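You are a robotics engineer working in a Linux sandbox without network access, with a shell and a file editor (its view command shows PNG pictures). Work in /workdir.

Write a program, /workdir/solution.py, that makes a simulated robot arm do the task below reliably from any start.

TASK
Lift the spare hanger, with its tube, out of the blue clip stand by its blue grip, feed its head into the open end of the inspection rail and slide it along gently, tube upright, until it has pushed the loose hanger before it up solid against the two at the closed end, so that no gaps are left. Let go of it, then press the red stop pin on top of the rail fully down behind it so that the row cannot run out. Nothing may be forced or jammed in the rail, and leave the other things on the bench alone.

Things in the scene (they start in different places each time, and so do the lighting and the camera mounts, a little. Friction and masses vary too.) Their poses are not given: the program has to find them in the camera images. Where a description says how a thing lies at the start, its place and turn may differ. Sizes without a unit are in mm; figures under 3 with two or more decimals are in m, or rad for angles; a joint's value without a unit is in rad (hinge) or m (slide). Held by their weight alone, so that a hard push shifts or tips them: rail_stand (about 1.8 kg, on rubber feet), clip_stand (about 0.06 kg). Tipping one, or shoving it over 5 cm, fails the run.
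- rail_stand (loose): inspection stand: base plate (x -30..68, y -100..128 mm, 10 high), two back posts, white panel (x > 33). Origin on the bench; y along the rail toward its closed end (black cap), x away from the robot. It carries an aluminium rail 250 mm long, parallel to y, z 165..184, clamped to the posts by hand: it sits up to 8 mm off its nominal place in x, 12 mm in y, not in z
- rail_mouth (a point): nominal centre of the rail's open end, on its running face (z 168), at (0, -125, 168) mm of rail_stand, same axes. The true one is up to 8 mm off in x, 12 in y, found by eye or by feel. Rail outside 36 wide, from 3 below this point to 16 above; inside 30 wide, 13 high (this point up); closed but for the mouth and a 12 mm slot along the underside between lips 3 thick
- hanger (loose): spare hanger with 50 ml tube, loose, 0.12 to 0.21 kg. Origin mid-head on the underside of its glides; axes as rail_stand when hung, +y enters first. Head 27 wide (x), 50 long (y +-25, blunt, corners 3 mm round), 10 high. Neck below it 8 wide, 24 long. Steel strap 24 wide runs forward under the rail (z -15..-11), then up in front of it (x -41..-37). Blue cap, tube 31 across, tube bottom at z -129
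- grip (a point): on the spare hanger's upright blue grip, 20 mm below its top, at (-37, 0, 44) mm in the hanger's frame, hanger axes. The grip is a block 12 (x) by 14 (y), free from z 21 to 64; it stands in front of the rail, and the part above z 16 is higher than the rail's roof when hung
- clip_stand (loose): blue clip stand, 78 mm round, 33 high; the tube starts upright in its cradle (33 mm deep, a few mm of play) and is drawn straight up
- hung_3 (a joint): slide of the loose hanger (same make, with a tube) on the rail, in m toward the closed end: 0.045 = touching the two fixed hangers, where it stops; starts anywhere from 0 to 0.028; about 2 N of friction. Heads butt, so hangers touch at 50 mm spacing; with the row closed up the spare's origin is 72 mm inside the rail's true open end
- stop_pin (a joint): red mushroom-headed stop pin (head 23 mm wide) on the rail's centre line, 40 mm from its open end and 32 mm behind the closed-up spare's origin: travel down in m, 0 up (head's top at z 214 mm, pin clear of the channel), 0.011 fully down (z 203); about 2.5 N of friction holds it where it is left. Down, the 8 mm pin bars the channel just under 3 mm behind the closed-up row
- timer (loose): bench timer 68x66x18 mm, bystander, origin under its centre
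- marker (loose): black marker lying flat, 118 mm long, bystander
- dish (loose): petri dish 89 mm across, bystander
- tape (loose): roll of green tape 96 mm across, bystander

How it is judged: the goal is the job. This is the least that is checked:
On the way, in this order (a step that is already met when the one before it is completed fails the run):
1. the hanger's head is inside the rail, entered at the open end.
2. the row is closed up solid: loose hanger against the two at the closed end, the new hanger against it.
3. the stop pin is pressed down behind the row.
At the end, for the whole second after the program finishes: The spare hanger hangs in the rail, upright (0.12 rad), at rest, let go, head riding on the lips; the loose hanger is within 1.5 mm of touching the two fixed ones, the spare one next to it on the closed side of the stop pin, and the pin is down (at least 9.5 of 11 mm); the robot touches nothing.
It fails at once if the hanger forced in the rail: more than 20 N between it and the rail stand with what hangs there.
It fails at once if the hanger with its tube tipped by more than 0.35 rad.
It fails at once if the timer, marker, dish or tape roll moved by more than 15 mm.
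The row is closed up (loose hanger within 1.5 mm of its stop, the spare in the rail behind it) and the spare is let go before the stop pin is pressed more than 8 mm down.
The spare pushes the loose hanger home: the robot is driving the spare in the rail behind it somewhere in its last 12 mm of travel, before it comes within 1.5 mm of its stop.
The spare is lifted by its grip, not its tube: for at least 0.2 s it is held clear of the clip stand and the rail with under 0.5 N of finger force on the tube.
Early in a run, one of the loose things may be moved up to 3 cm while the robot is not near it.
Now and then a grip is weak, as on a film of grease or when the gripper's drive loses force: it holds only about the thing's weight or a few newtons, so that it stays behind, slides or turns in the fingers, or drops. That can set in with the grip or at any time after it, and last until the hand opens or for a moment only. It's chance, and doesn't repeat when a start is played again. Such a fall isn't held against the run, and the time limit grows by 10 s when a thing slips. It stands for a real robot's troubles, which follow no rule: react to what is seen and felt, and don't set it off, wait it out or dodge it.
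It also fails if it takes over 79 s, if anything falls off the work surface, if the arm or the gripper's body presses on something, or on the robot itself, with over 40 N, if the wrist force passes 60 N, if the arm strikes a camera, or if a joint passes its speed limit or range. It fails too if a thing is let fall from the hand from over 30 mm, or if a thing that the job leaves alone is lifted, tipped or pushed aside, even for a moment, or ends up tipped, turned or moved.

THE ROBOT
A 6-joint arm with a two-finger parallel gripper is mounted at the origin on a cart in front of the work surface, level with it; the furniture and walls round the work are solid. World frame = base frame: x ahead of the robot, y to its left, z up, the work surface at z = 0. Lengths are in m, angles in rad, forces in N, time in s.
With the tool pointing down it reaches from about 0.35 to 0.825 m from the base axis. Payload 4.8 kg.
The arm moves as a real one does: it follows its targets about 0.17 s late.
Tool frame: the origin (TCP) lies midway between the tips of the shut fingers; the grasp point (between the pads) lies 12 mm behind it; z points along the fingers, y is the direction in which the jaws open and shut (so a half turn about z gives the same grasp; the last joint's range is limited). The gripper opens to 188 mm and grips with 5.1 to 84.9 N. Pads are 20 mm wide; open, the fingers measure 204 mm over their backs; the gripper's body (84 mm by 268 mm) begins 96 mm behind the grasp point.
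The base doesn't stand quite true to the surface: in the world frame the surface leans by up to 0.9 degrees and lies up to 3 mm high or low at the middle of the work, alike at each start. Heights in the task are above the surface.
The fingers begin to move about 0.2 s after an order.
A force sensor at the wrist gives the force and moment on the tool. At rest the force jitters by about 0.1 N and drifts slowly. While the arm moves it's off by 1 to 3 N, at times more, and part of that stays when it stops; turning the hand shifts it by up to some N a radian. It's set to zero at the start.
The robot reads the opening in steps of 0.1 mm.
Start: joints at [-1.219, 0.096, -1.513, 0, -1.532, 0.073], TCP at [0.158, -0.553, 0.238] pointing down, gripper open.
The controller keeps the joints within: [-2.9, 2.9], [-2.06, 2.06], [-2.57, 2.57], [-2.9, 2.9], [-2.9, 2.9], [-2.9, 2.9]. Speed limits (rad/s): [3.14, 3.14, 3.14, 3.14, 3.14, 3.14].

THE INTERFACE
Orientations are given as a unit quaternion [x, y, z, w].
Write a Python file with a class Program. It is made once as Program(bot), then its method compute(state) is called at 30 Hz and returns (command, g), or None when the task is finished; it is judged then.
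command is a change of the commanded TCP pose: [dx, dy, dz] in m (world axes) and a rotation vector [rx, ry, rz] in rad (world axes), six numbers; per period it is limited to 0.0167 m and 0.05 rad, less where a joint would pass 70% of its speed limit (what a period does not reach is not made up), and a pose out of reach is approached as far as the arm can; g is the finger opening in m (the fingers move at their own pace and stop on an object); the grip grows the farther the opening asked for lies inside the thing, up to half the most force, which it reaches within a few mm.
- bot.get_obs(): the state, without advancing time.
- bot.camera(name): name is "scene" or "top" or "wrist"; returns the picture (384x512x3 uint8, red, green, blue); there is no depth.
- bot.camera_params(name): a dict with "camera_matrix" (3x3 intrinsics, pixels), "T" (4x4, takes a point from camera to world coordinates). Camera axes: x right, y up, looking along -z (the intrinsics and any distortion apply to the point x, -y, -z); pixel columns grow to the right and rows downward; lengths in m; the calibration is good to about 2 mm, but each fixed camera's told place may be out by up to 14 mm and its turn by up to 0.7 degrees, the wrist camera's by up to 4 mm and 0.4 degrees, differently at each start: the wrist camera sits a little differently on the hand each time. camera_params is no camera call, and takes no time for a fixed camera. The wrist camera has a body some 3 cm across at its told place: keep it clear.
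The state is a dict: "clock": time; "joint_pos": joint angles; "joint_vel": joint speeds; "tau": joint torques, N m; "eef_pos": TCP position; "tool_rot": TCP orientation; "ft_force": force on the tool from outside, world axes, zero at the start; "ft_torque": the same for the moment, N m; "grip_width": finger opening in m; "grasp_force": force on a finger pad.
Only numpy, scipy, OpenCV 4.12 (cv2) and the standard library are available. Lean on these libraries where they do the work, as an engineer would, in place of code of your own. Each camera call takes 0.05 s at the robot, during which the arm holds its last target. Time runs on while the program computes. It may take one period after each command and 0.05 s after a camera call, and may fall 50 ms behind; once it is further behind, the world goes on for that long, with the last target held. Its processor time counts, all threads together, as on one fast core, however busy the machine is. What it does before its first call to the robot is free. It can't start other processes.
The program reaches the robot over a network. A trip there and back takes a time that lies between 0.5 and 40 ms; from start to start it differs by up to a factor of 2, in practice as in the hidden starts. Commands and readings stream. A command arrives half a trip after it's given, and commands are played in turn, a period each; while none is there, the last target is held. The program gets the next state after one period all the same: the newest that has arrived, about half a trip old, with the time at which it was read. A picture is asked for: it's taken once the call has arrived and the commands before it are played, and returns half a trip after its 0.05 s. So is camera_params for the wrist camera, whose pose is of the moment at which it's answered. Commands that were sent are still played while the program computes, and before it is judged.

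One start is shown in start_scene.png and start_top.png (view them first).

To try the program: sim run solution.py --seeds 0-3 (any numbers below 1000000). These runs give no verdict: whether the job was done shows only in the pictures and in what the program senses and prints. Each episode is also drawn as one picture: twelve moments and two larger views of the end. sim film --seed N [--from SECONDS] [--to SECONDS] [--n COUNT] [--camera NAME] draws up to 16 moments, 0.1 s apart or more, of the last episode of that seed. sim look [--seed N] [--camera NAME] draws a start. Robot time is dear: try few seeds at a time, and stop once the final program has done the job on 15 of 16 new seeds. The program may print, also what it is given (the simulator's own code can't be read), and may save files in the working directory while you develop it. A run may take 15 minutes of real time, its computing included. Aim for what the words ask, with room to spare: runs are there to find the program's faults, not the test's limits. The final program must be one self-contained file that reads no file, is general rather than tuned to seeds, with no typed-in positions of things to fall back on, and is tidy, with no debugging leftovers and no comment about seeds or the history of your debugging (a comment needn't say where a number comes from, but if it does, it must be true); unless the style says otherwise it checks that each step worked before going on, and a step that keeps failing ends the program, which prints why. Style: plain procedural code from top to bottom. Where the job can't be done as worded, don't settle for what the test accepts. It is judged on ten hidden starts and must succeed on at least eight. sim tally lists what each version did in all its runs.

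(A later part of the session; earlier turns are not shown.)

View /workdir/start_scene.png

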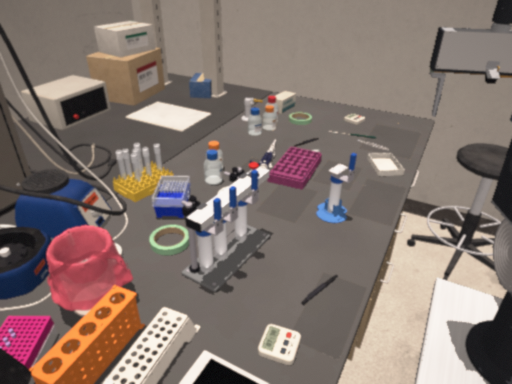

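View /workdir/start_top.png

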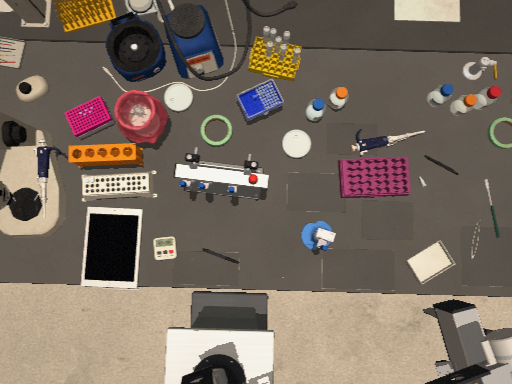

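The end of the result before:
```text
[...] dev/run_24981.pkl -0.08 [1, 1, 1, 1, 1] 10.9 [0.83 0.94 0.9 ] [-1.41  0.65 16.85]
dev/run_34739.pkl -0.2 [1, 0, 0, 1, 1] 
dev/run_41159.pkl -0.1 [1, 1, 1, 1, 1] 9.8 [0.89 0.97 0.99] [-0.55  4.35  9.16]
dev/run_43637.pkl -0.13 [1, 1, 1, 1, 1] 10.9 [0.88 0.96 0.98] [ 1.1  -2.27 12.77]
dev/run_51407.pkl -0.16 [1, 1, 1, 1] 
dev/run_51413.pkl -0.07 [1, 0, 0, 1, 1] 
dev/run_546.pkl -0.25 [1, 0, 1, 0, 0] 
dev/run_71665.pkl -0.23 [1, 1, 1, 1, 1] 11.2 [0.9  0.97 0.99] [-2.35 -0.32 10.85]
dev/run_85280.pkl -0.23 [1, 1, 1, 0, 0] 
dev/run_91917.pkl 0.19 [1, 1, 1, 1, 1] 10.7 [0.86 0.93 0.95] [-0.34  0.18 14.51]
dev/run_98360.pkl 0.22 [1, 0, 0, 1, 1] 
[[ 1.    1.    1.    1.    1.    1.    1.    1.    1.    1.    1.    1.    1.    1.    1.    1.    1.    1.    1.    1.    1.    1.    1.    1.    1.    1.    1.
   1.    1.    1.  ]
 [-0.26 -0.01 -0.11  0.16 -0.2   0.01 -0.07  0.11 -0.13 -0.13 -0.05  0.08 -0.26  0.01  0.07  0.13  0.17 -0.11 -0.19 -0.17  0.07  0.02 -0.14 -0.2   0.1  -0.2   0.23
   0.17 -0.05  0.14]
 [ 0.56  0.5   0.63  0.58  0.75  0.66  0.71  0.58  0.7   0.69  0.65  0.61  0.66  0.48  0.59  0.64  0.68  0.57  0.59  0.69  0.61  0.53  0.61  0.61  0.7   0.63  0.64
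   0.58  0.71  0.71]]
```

```bash
cd /workdir; md5sum solution.py; sim run solution.py --seeds 400-407
```

```text
23fd2cb2caa0e67462ec9d949d4cdc3d  solution.py
seed 400: ran (49.06 s, 0.53 s of it while the program computed)
  peaks (forces smoothed over 0.04 s; joint_speed as a share of its limit): {'wrist_N': 10.09, 'joint_speed': 0.44}
  printed:
    Gaps in the row: -0.5 and 0.0 mm.
    The pin has gone down 11.4 mm.
    Done.
seed 401: ran (48.36 s, 0.57 s of it while the program computed)
  peaks (forces smoothed over 0.04 s; joint_speed as a share of its limit): {'wrist_N': 9.56, 'joint_speed': 0.44}
  printed:
    Gaps in the row: -0.3 and 0.3 mm.
    The pin has gone down 11.5 mm.
    Done.
seed 402: ran (49.3 s, 0.53 s of it while the program computed)
  peaks (forces smoothed over 0.04 s; joint_speed as a share of its limit): {'wrist_N': 10.92, 'joint_speed': 0.44}
  printed:
    Gaps in the row: -0.0 and 0.1 mm.
    The pin has gone down 11.9 mm.
    Done.
seed 403: ran (48.45 s, 0.52 s of it while the program computed)
  peaks (forces smoothed over 0.04 s; joint_speed as a share of its limit): {'wrist_N': 9.7, 'joint_speed': 0.44}
  printed:
    Gaps in the row: -0.7 and 0.1 mm.
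    The pin has gone down 11.9 mm.
    Done.
seed 404: ran (64.88 s, 0.85 s of it while the program computed)
  peaks (forces smoothed over 0.04 s; joint_speed as a share of its limit): {'wrist_N': 9.88, 'joint_speed': 0.44}
  printed:
    The grip does not hold; putting the spare back.
    Gaps in the row: -0.5 and -0.0 mm.
    The pin has gone down 10.7 mm.
    Done.
seed 405: ran (49.58 s, 0.62 s of it while the program computed)
  peaks (forces smoothed over 0.04 s; joint_speed as a share of its limit): {'wrist_N': 10.04, 'joint_speed': 0.44}
  printed:
    Gaps in the row: -0.2 and 0.4 mm.
    The pin has gone down 12.0 mm.
    Done.
seed 406: ran (47.34 s, 0.56 s of it while the program computed)
  peaks (forces smoothed over 0.04 s; joint_speed as a share of its limit): {'wrist_N': 9.53, 'joint_speed': 0.44}
  printed:
    Gaps in the row: -0.4 and 0.3 mm.
    The pin has gone down 11.3 mm.
    Done.
seed 407: ran (57.58 s, 0.62 s of it while the program computed)
  peaks (forces smoothed over 0.04 s; joint_speed as a share of its limit): {'wrist_N': 9.82, 'joint_speed': 0.45}
  printed:
    The grip does not hold; putting the spare back.
    Gaps in the row: -0.2 and 0.3 mm.
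    The pin has gone down 12.1 mm.
    Done.
seed 400 drawn, picture: /workdir/pics/film_50_400.png
seed 401 drawn, picture: /workdir/pics/film_50_401.png
seed 402 drawn, picture: /workdir/pics/film_50_402.png
seed 403 drawn, picture: /workdir/pics/film_50_403.png
seed 404 drawn, picture: /workdir/pics/film_50_404.png
seed 405 drawn, picture: /workdir/pics/film_50_405.png
seed 406 drawn, picture: /workdir/pics/film_50_406.png
seed 407 drawn, picture: /workdir/pics/film_50_407.png
8 run
```

```bash
cd /workdir; md5sum solution.py; sim run solution.py --seeds 408-415; f=$(sim film --seed 404 --from 20 --to 38 --n 16 --camera wrist | grep -o '/workdir.*png'); cp $f m.png
```

View /workdir/m.png

```text
23fd2cb2caa0e67462ec9d949d4cdc3d  solution.py
seed 408: ran (47.18 s, 0.49 s of it while the program computed)
  peaks (forces smoothed over 0.04 s; joint_speed as a share of its limit): {'wrist_N': 10.75, 'joint_speed': 0.44}
  printed:
    Gaps in the row: -0.1 and 0.2 mm.
    The pin has gone down 11.2 mm.
    Done.
seed 409: ran (63.27 s, 0.69 s of it while the program computed)
  peaks (forces smoothed over 0.04 s; joint_speed as a share of its limit): {'wrist_N': 9.68, 'joint_speed': 0.44}
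  printed:
    The grip does not hold; putting the spare back.
    Gaps in the row: -0.2 and 0.3 mm.
    The pin has gone down 11.0 mm.
    Done.
seed 410: ran (46.8 s, 0.61 s of it while the program computed)
  peaks (forces smoothed over 0.04 s; joint_speed as a share of its limit): {'wrist_N': 10.09, 'joint_speed': 0.44}
  printed:
    Gaps in the row: -0.3 and 0.3 mm.
    The pin has gone down 11.7 mm.
    Done.
seed 411: ran (70.65 s, 0.88 s of it while the program computed)
  peaks (forces smoothed over 0.04 s; joint_speed as a share of its limit): {'wrist_N': 9.79, 'joint_speed': 0.44}
  printed:
    The grip does not hold; putting the spare back.
    The grip does not hold; putting the spare back.
    Gaps in the row: -0.6 and 0.4 mm.
    The pin has gone down 12.1 mm.
    Done.
seed 412: ran (55.7 s, 0.5 s of it while the program computed)
  peaks (forces smoothed over 0.04 s; joint_speed as a share of its limit): {'wrist_N': 11.69, 'joint_speed': 0.44}
  printed:
    The grip does not hold; putting the spare back.
    Gaps in the row: -0.2 and 0.4 mm.
    The pin has gone down 11.0 mm.
    Done.
seed 413: ran (48.56 s, 0.38 s of it while the program computed)
  peaks (forces smoothed over 0.04 s; joint_speed as a share of its limit): {'wrist_N': 10.9, 'joint_speed': 0.45}
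  printed:
    The spare has shifted in the hand; allowing for it.
    Gaps in the row: 0.0 and 0.4 mm.
    The pin has gone down 11.1 mm.
    Done.
seed 414: ran (48.76 s, 0.59 s of it while the program computed)
  peaks (forces smoothed over 0.04 s; joint_speed as a share of its limit): {'wrist_N': 10.4, 'joint_speed': 0.44}
  printed:
    Gaps in the row: -0.3 and 0.1 mm.
    The pin has gone down 11.5 mm.
    Done.
seed 415: ran (48.42 s, 0.47 s of it while the program computed)
  peaks (forces smoothed over 0.04 s; joint_speed as a share of its limit): {'wrist_N': 10.53, 'joint_speed': 0.44}
  printed:
    Gaps in the row: -0.5 and 0.2 mm.
    The pin has gone down 11.2 mm.
    Done.
seed 408 drawn, picture: /workdir/pics/film_58_408.png
seed 409 drawn, picture: /workdir/pics/film_58_409.png
seed 410 drawn, picture: /workdir/pics/film_58_410.png
seed 411 drawn, picture: /workdir/pics/film_58_411.png
seed 412 drawn, picture: /workdir/pics/film_58_412.png
seed 413 drawn, picture: /workdir/pics/film_58_413.png
seed 414 drawn, picture: /workdir/pics/film_58_414.png
seed 415 drawn, picture: /workdir/pics/film_58_415.png
8 run
```

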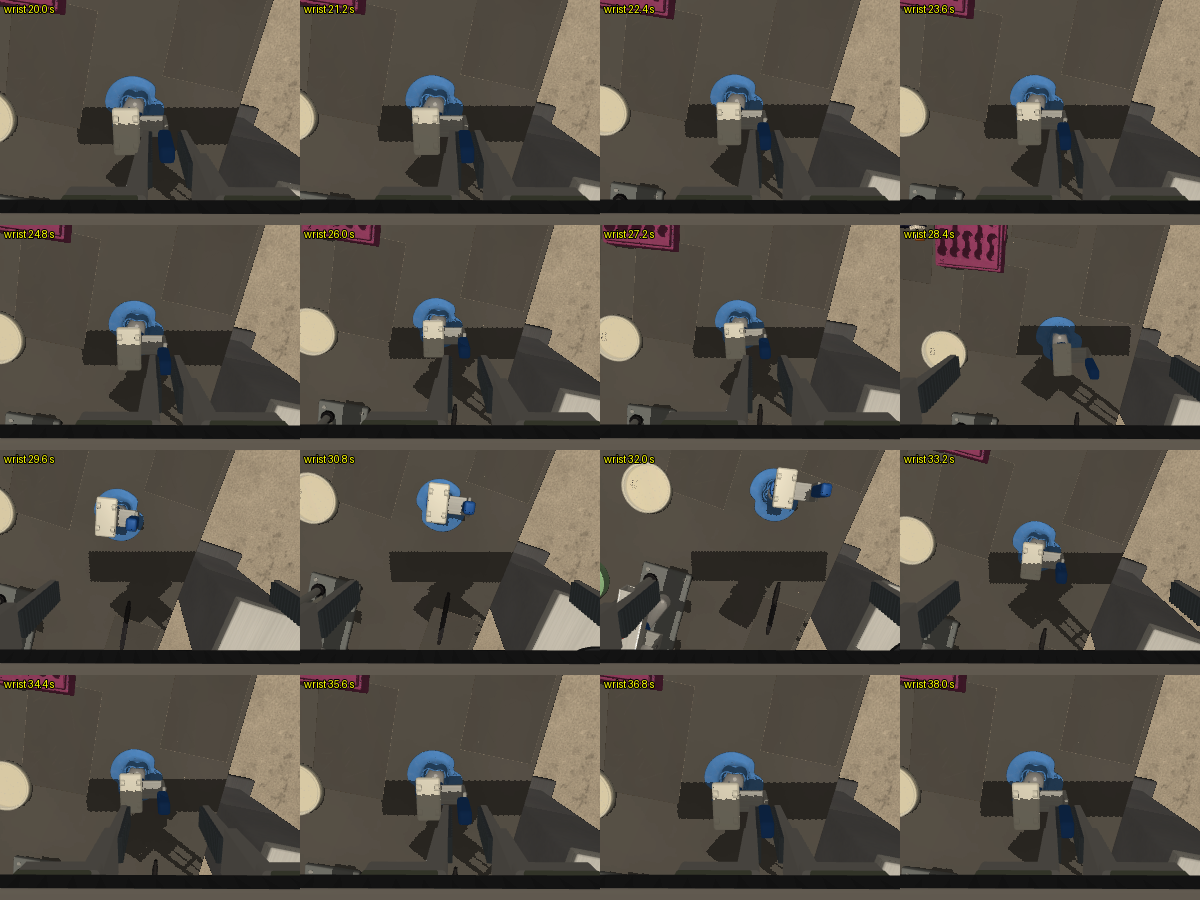

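```bash
cd /workdir; python3 -c "
import cv2,glob,numpy as np
I=[cv2.imread(glob.glob(f'pics/film_5[08]_{s}.png')[0])[675:] for s in range(400,416)]
I=[np.hstack([i[150:420,220:430],i[90:360,750:1040]]) for i in I]
cv2.imwrite('m.png',np.vstack([np.hstack(I[i:i+4]) for i in range(0,16,4)]))"; sim tally | tail -30; grep -nE "open\(|seed|pickle" solution.py; md5sum solution.py
```

View /workdir/m.png

```text
versions 1-4: 4 runs
version 5, dev/logged.py: 4 runs, on seeds 0-1,5-6; peak wrist force 0 N, highest fall 0 mm, largest shift of a thing to be left alone 0 mm
version 6, dev/logged.py: 4 runs, on seeds 0-1,5-6; peak wrist force 12 N, highest fall 0 mm, largest shift of a thing to be left alone 0 mm
version 7, dev/logged.py: 3 runs, on seeds 10-12; peak wrist force 12 N, highest fall 0 mm, largest shift of a thing to be left alone 1 mm
version 8, dev/logged.py: 5 runs, on seeds 10,13-16; peak wrist force 10 N, highest fall 0 mm, largest shift of a thing to be left alone 1 mm
version 9, dev/logged.py: 1 runs, on seeds 13; peak wrist force 11 N, highest fall 0 mm, largest shift of a thing to be left alone 0 mm
version 10, dev/logged.py: 1 runs, on seeds 16; peak wrist force 10 N, highest fall 0 mm, largest shift of a thing to be left alone 0 mm
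version 11, solution.py: 8 runs, on seeds 200-207; peak wrist force 11 N, highest fall 0 mm, largest shift of a thing to be left alone 2 mm
version 12, dev/logged.py: 1 runs, on seeds 200; peak wrist force 3 N, highest fall 0 mm, largest shift of a thing to be left alone 0 mm
version 13, solution.py: 9 runs, on seeds 200,300-307; peak wrist force 11 N, highest fall 0 mm, largest shift of a thing to be left alone 0 mm
version 14, dev/logged.py: 1 runs, on seeds 300; peak wrist force 11 N, highest fall 0 mm, largest shift of a thing to be left alone 0 mm
version 15, dev/logged.py: 1 runs, on seeds 301; peak wrist force 10 N, highest fall 0 mm, largest shift of a thing to be left alone 0 mm
version 16, solution.py as it stands: 16 runs, on seeds 400-415; peak wrist force 12 N, highest fall 0 mm, largest shift of a thing to be left alone 3 mm
23fd2cb2caa0e67462ec9d949d4cdc3d  solution.py
```

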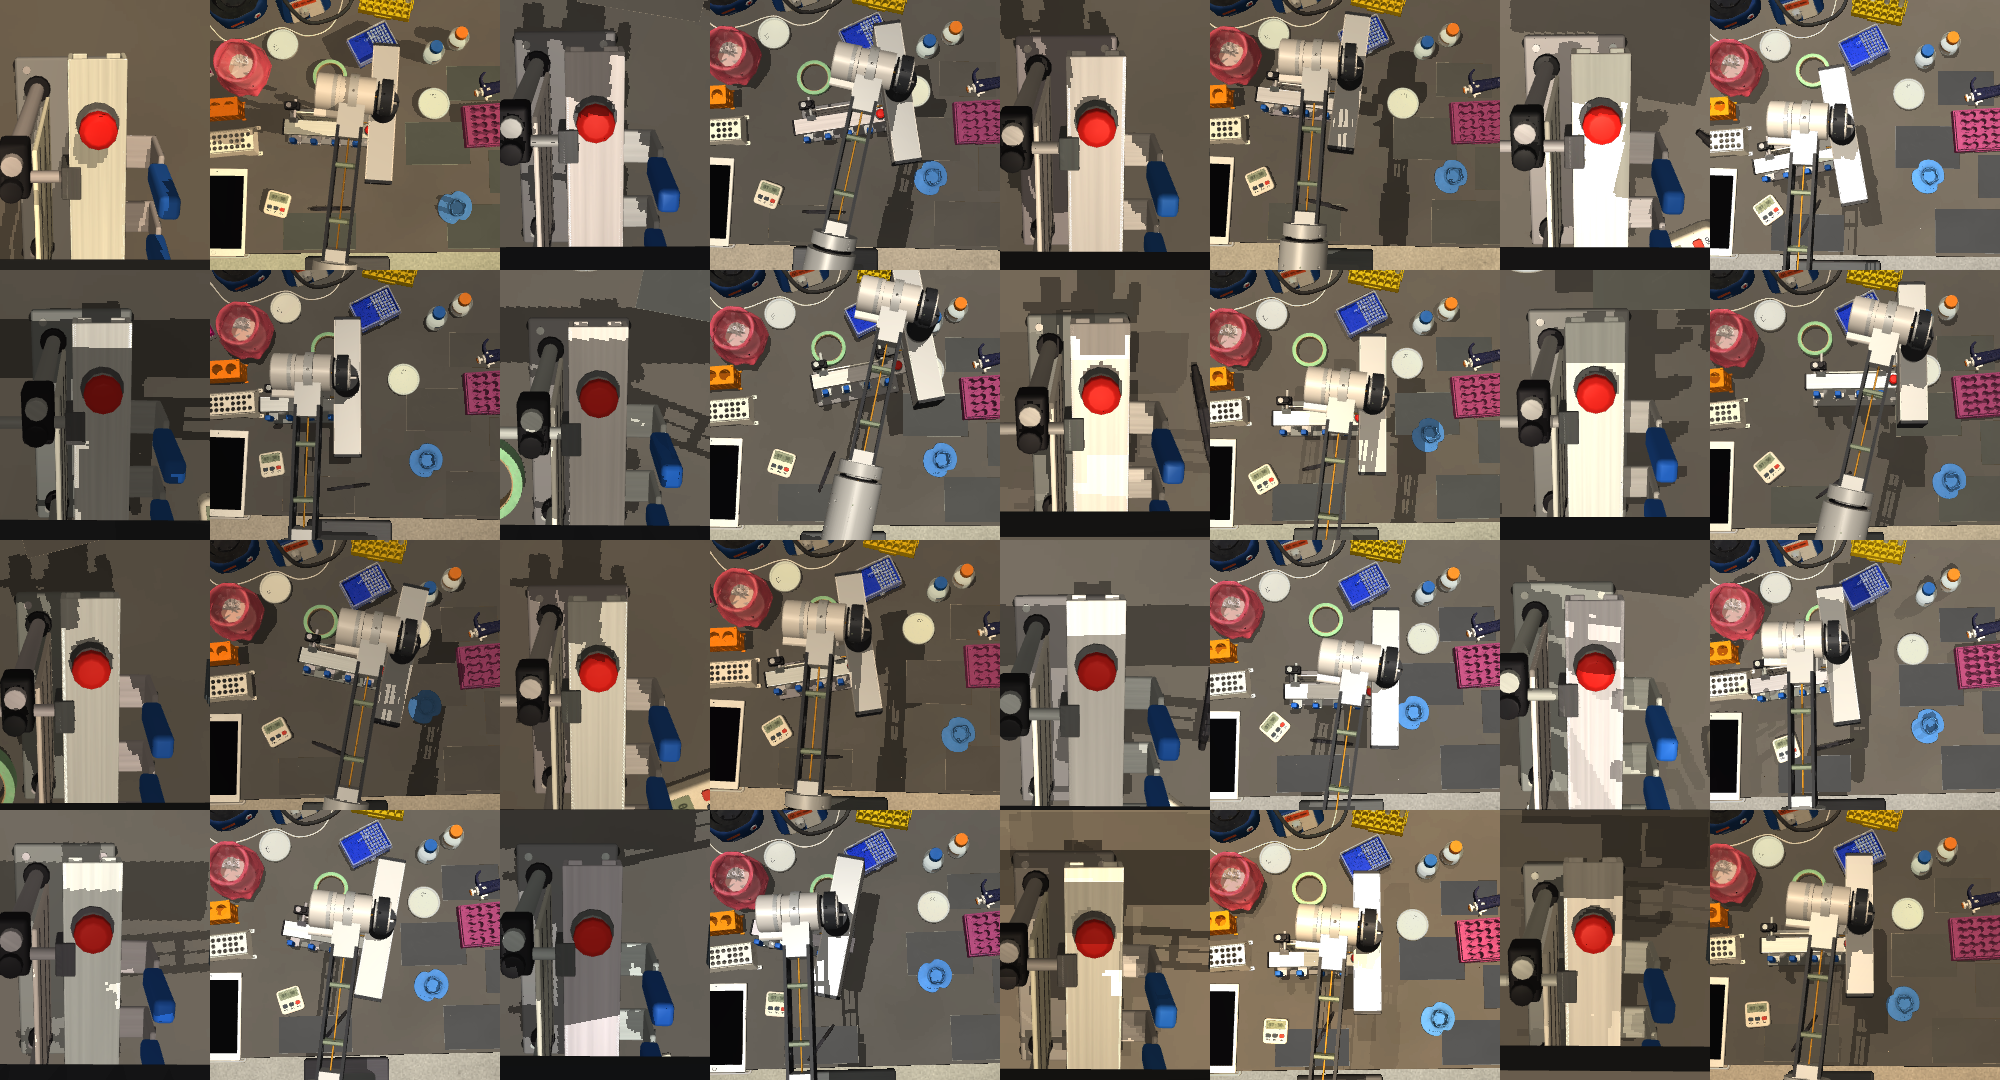

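```bash
cd /workdir; mkdir -p dev/f; for s in $(seq 400 415); do cp $(sim film --seed $s --from 0 --n 2 --camera top | grep -o '/workdir.*png') dev/f/$s.png; done; python3 -c "
import cv2,numpy as np
O=[]
for s in range(400,416):
    i=cv2.imread(f'dev/f/{s}.png'); h,w=i.shape[:2]; w//=2; a,b=i[:,:w],i[:,w:2*w]
    d=np.uint8(np.clip(128+2*(b.astype(int)-a),0,255))[int(h*.25):int(h*.78),int(w*.27):int(w*.73)]
    d=cv2.resize(d,(480,415)); cv2.putText(d,str(s),(5,20),0,.7,(0,0,255),2); O.append(d)
print(i.shape); cv2.imwrite('m.png',np.vstack([np.hstack(O[k:k+4]) for k in range(0,16,4)]))"
```

View /workdir/m.png

```text
(450, 1200, 3)
```

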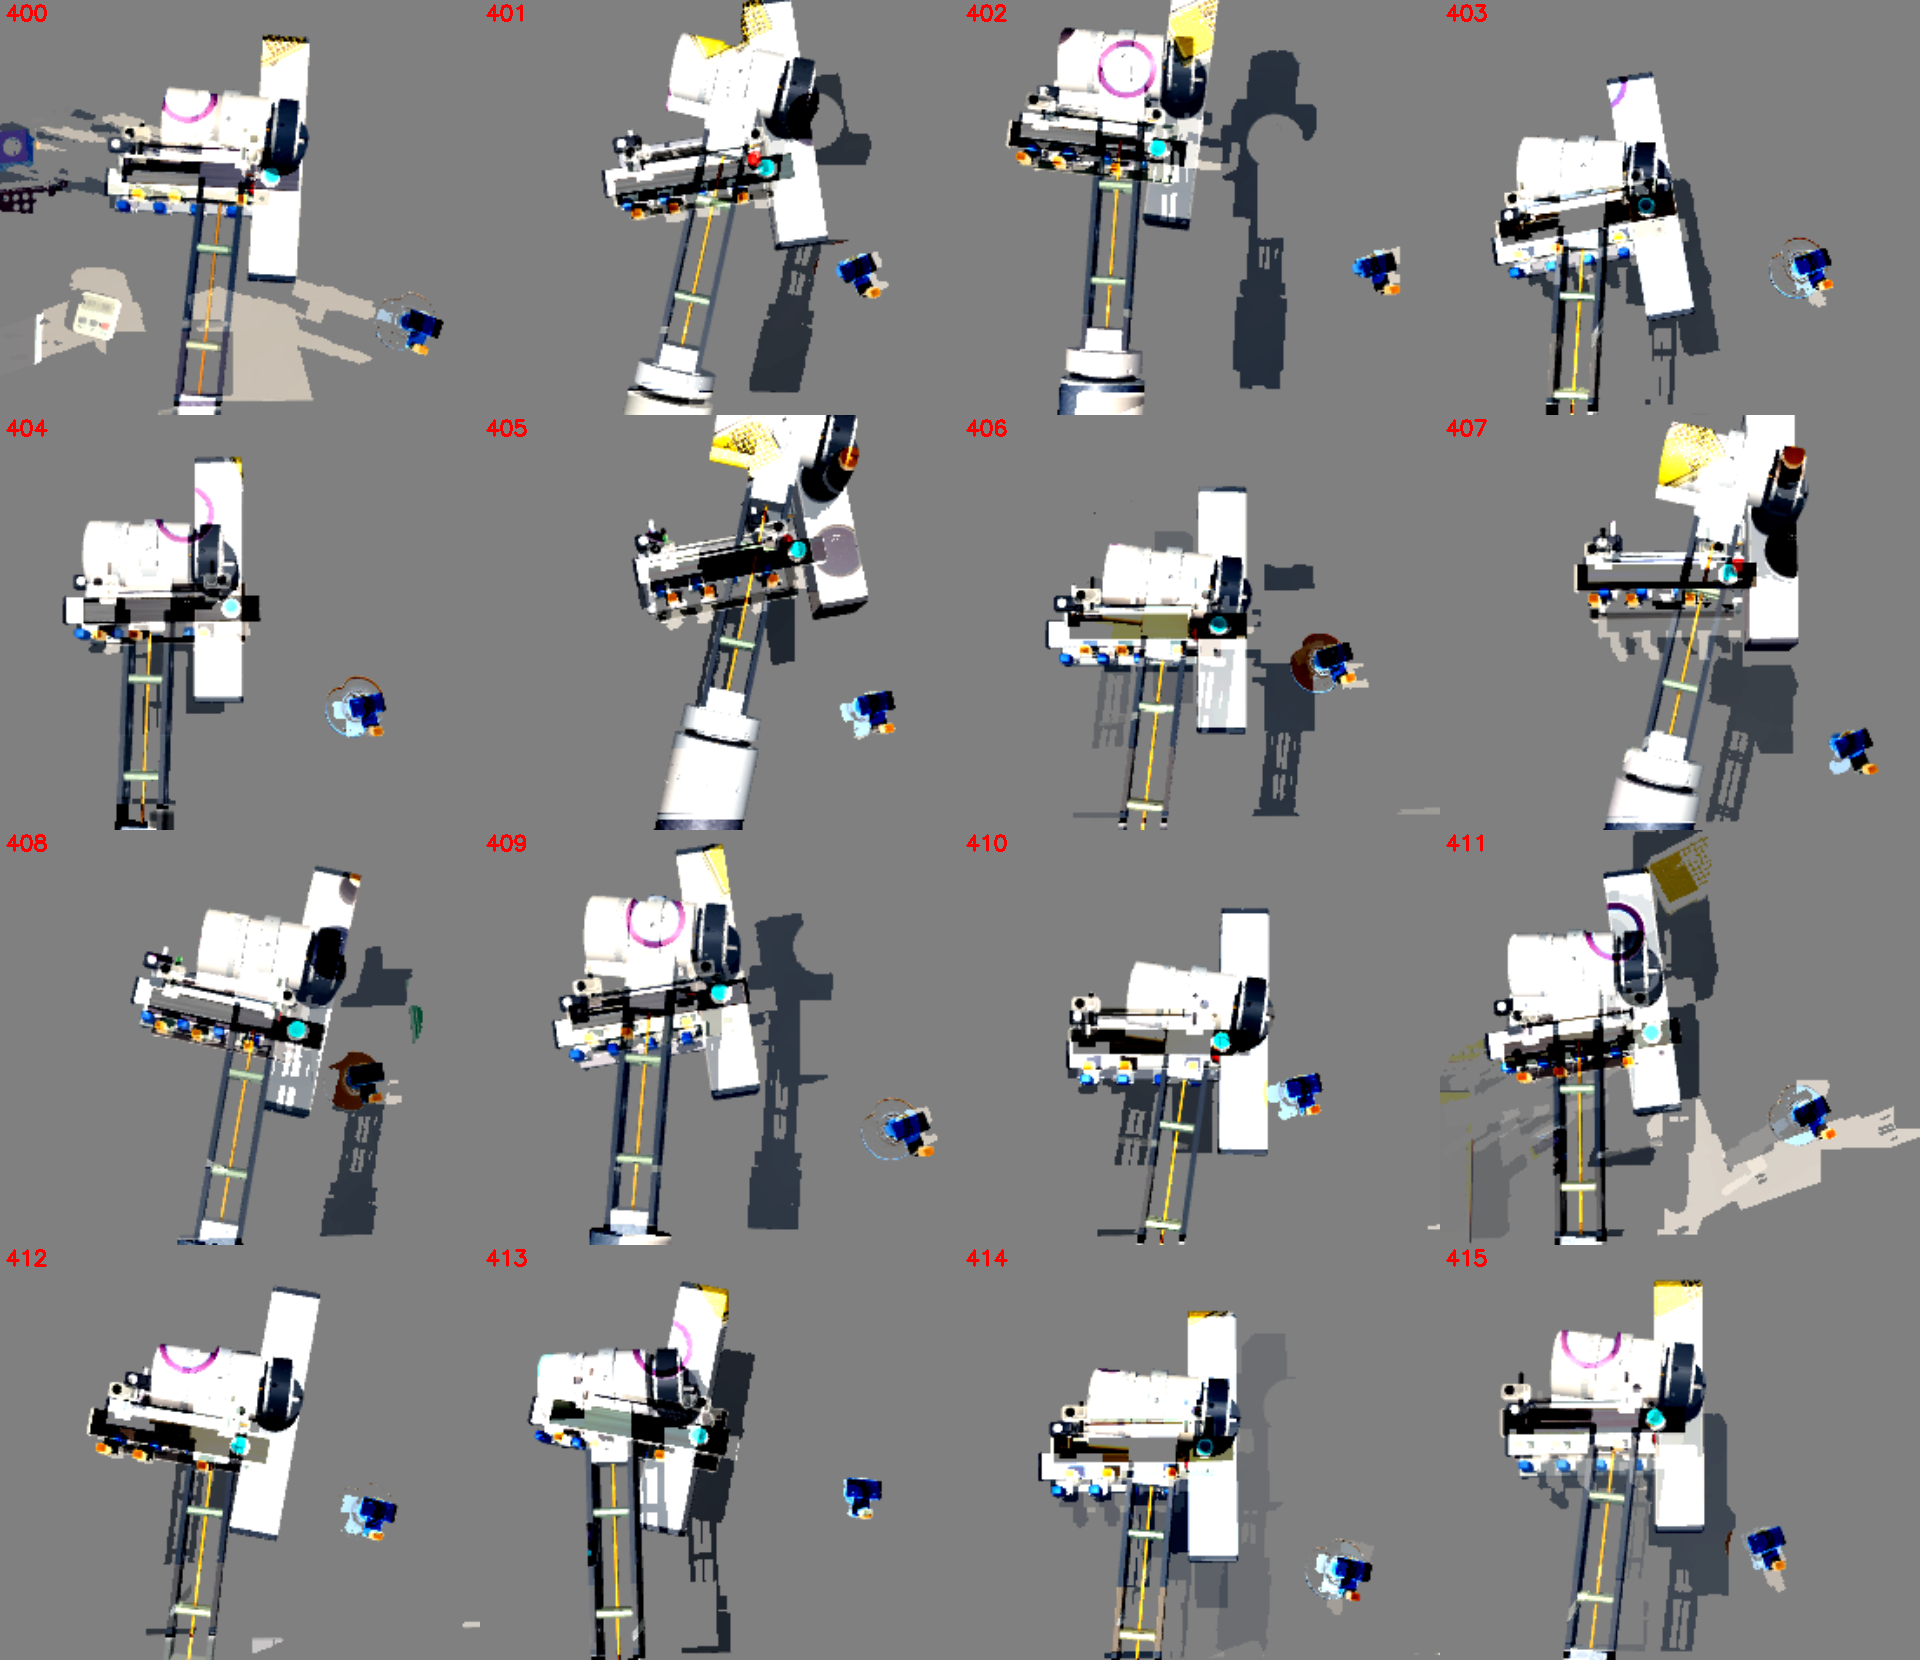

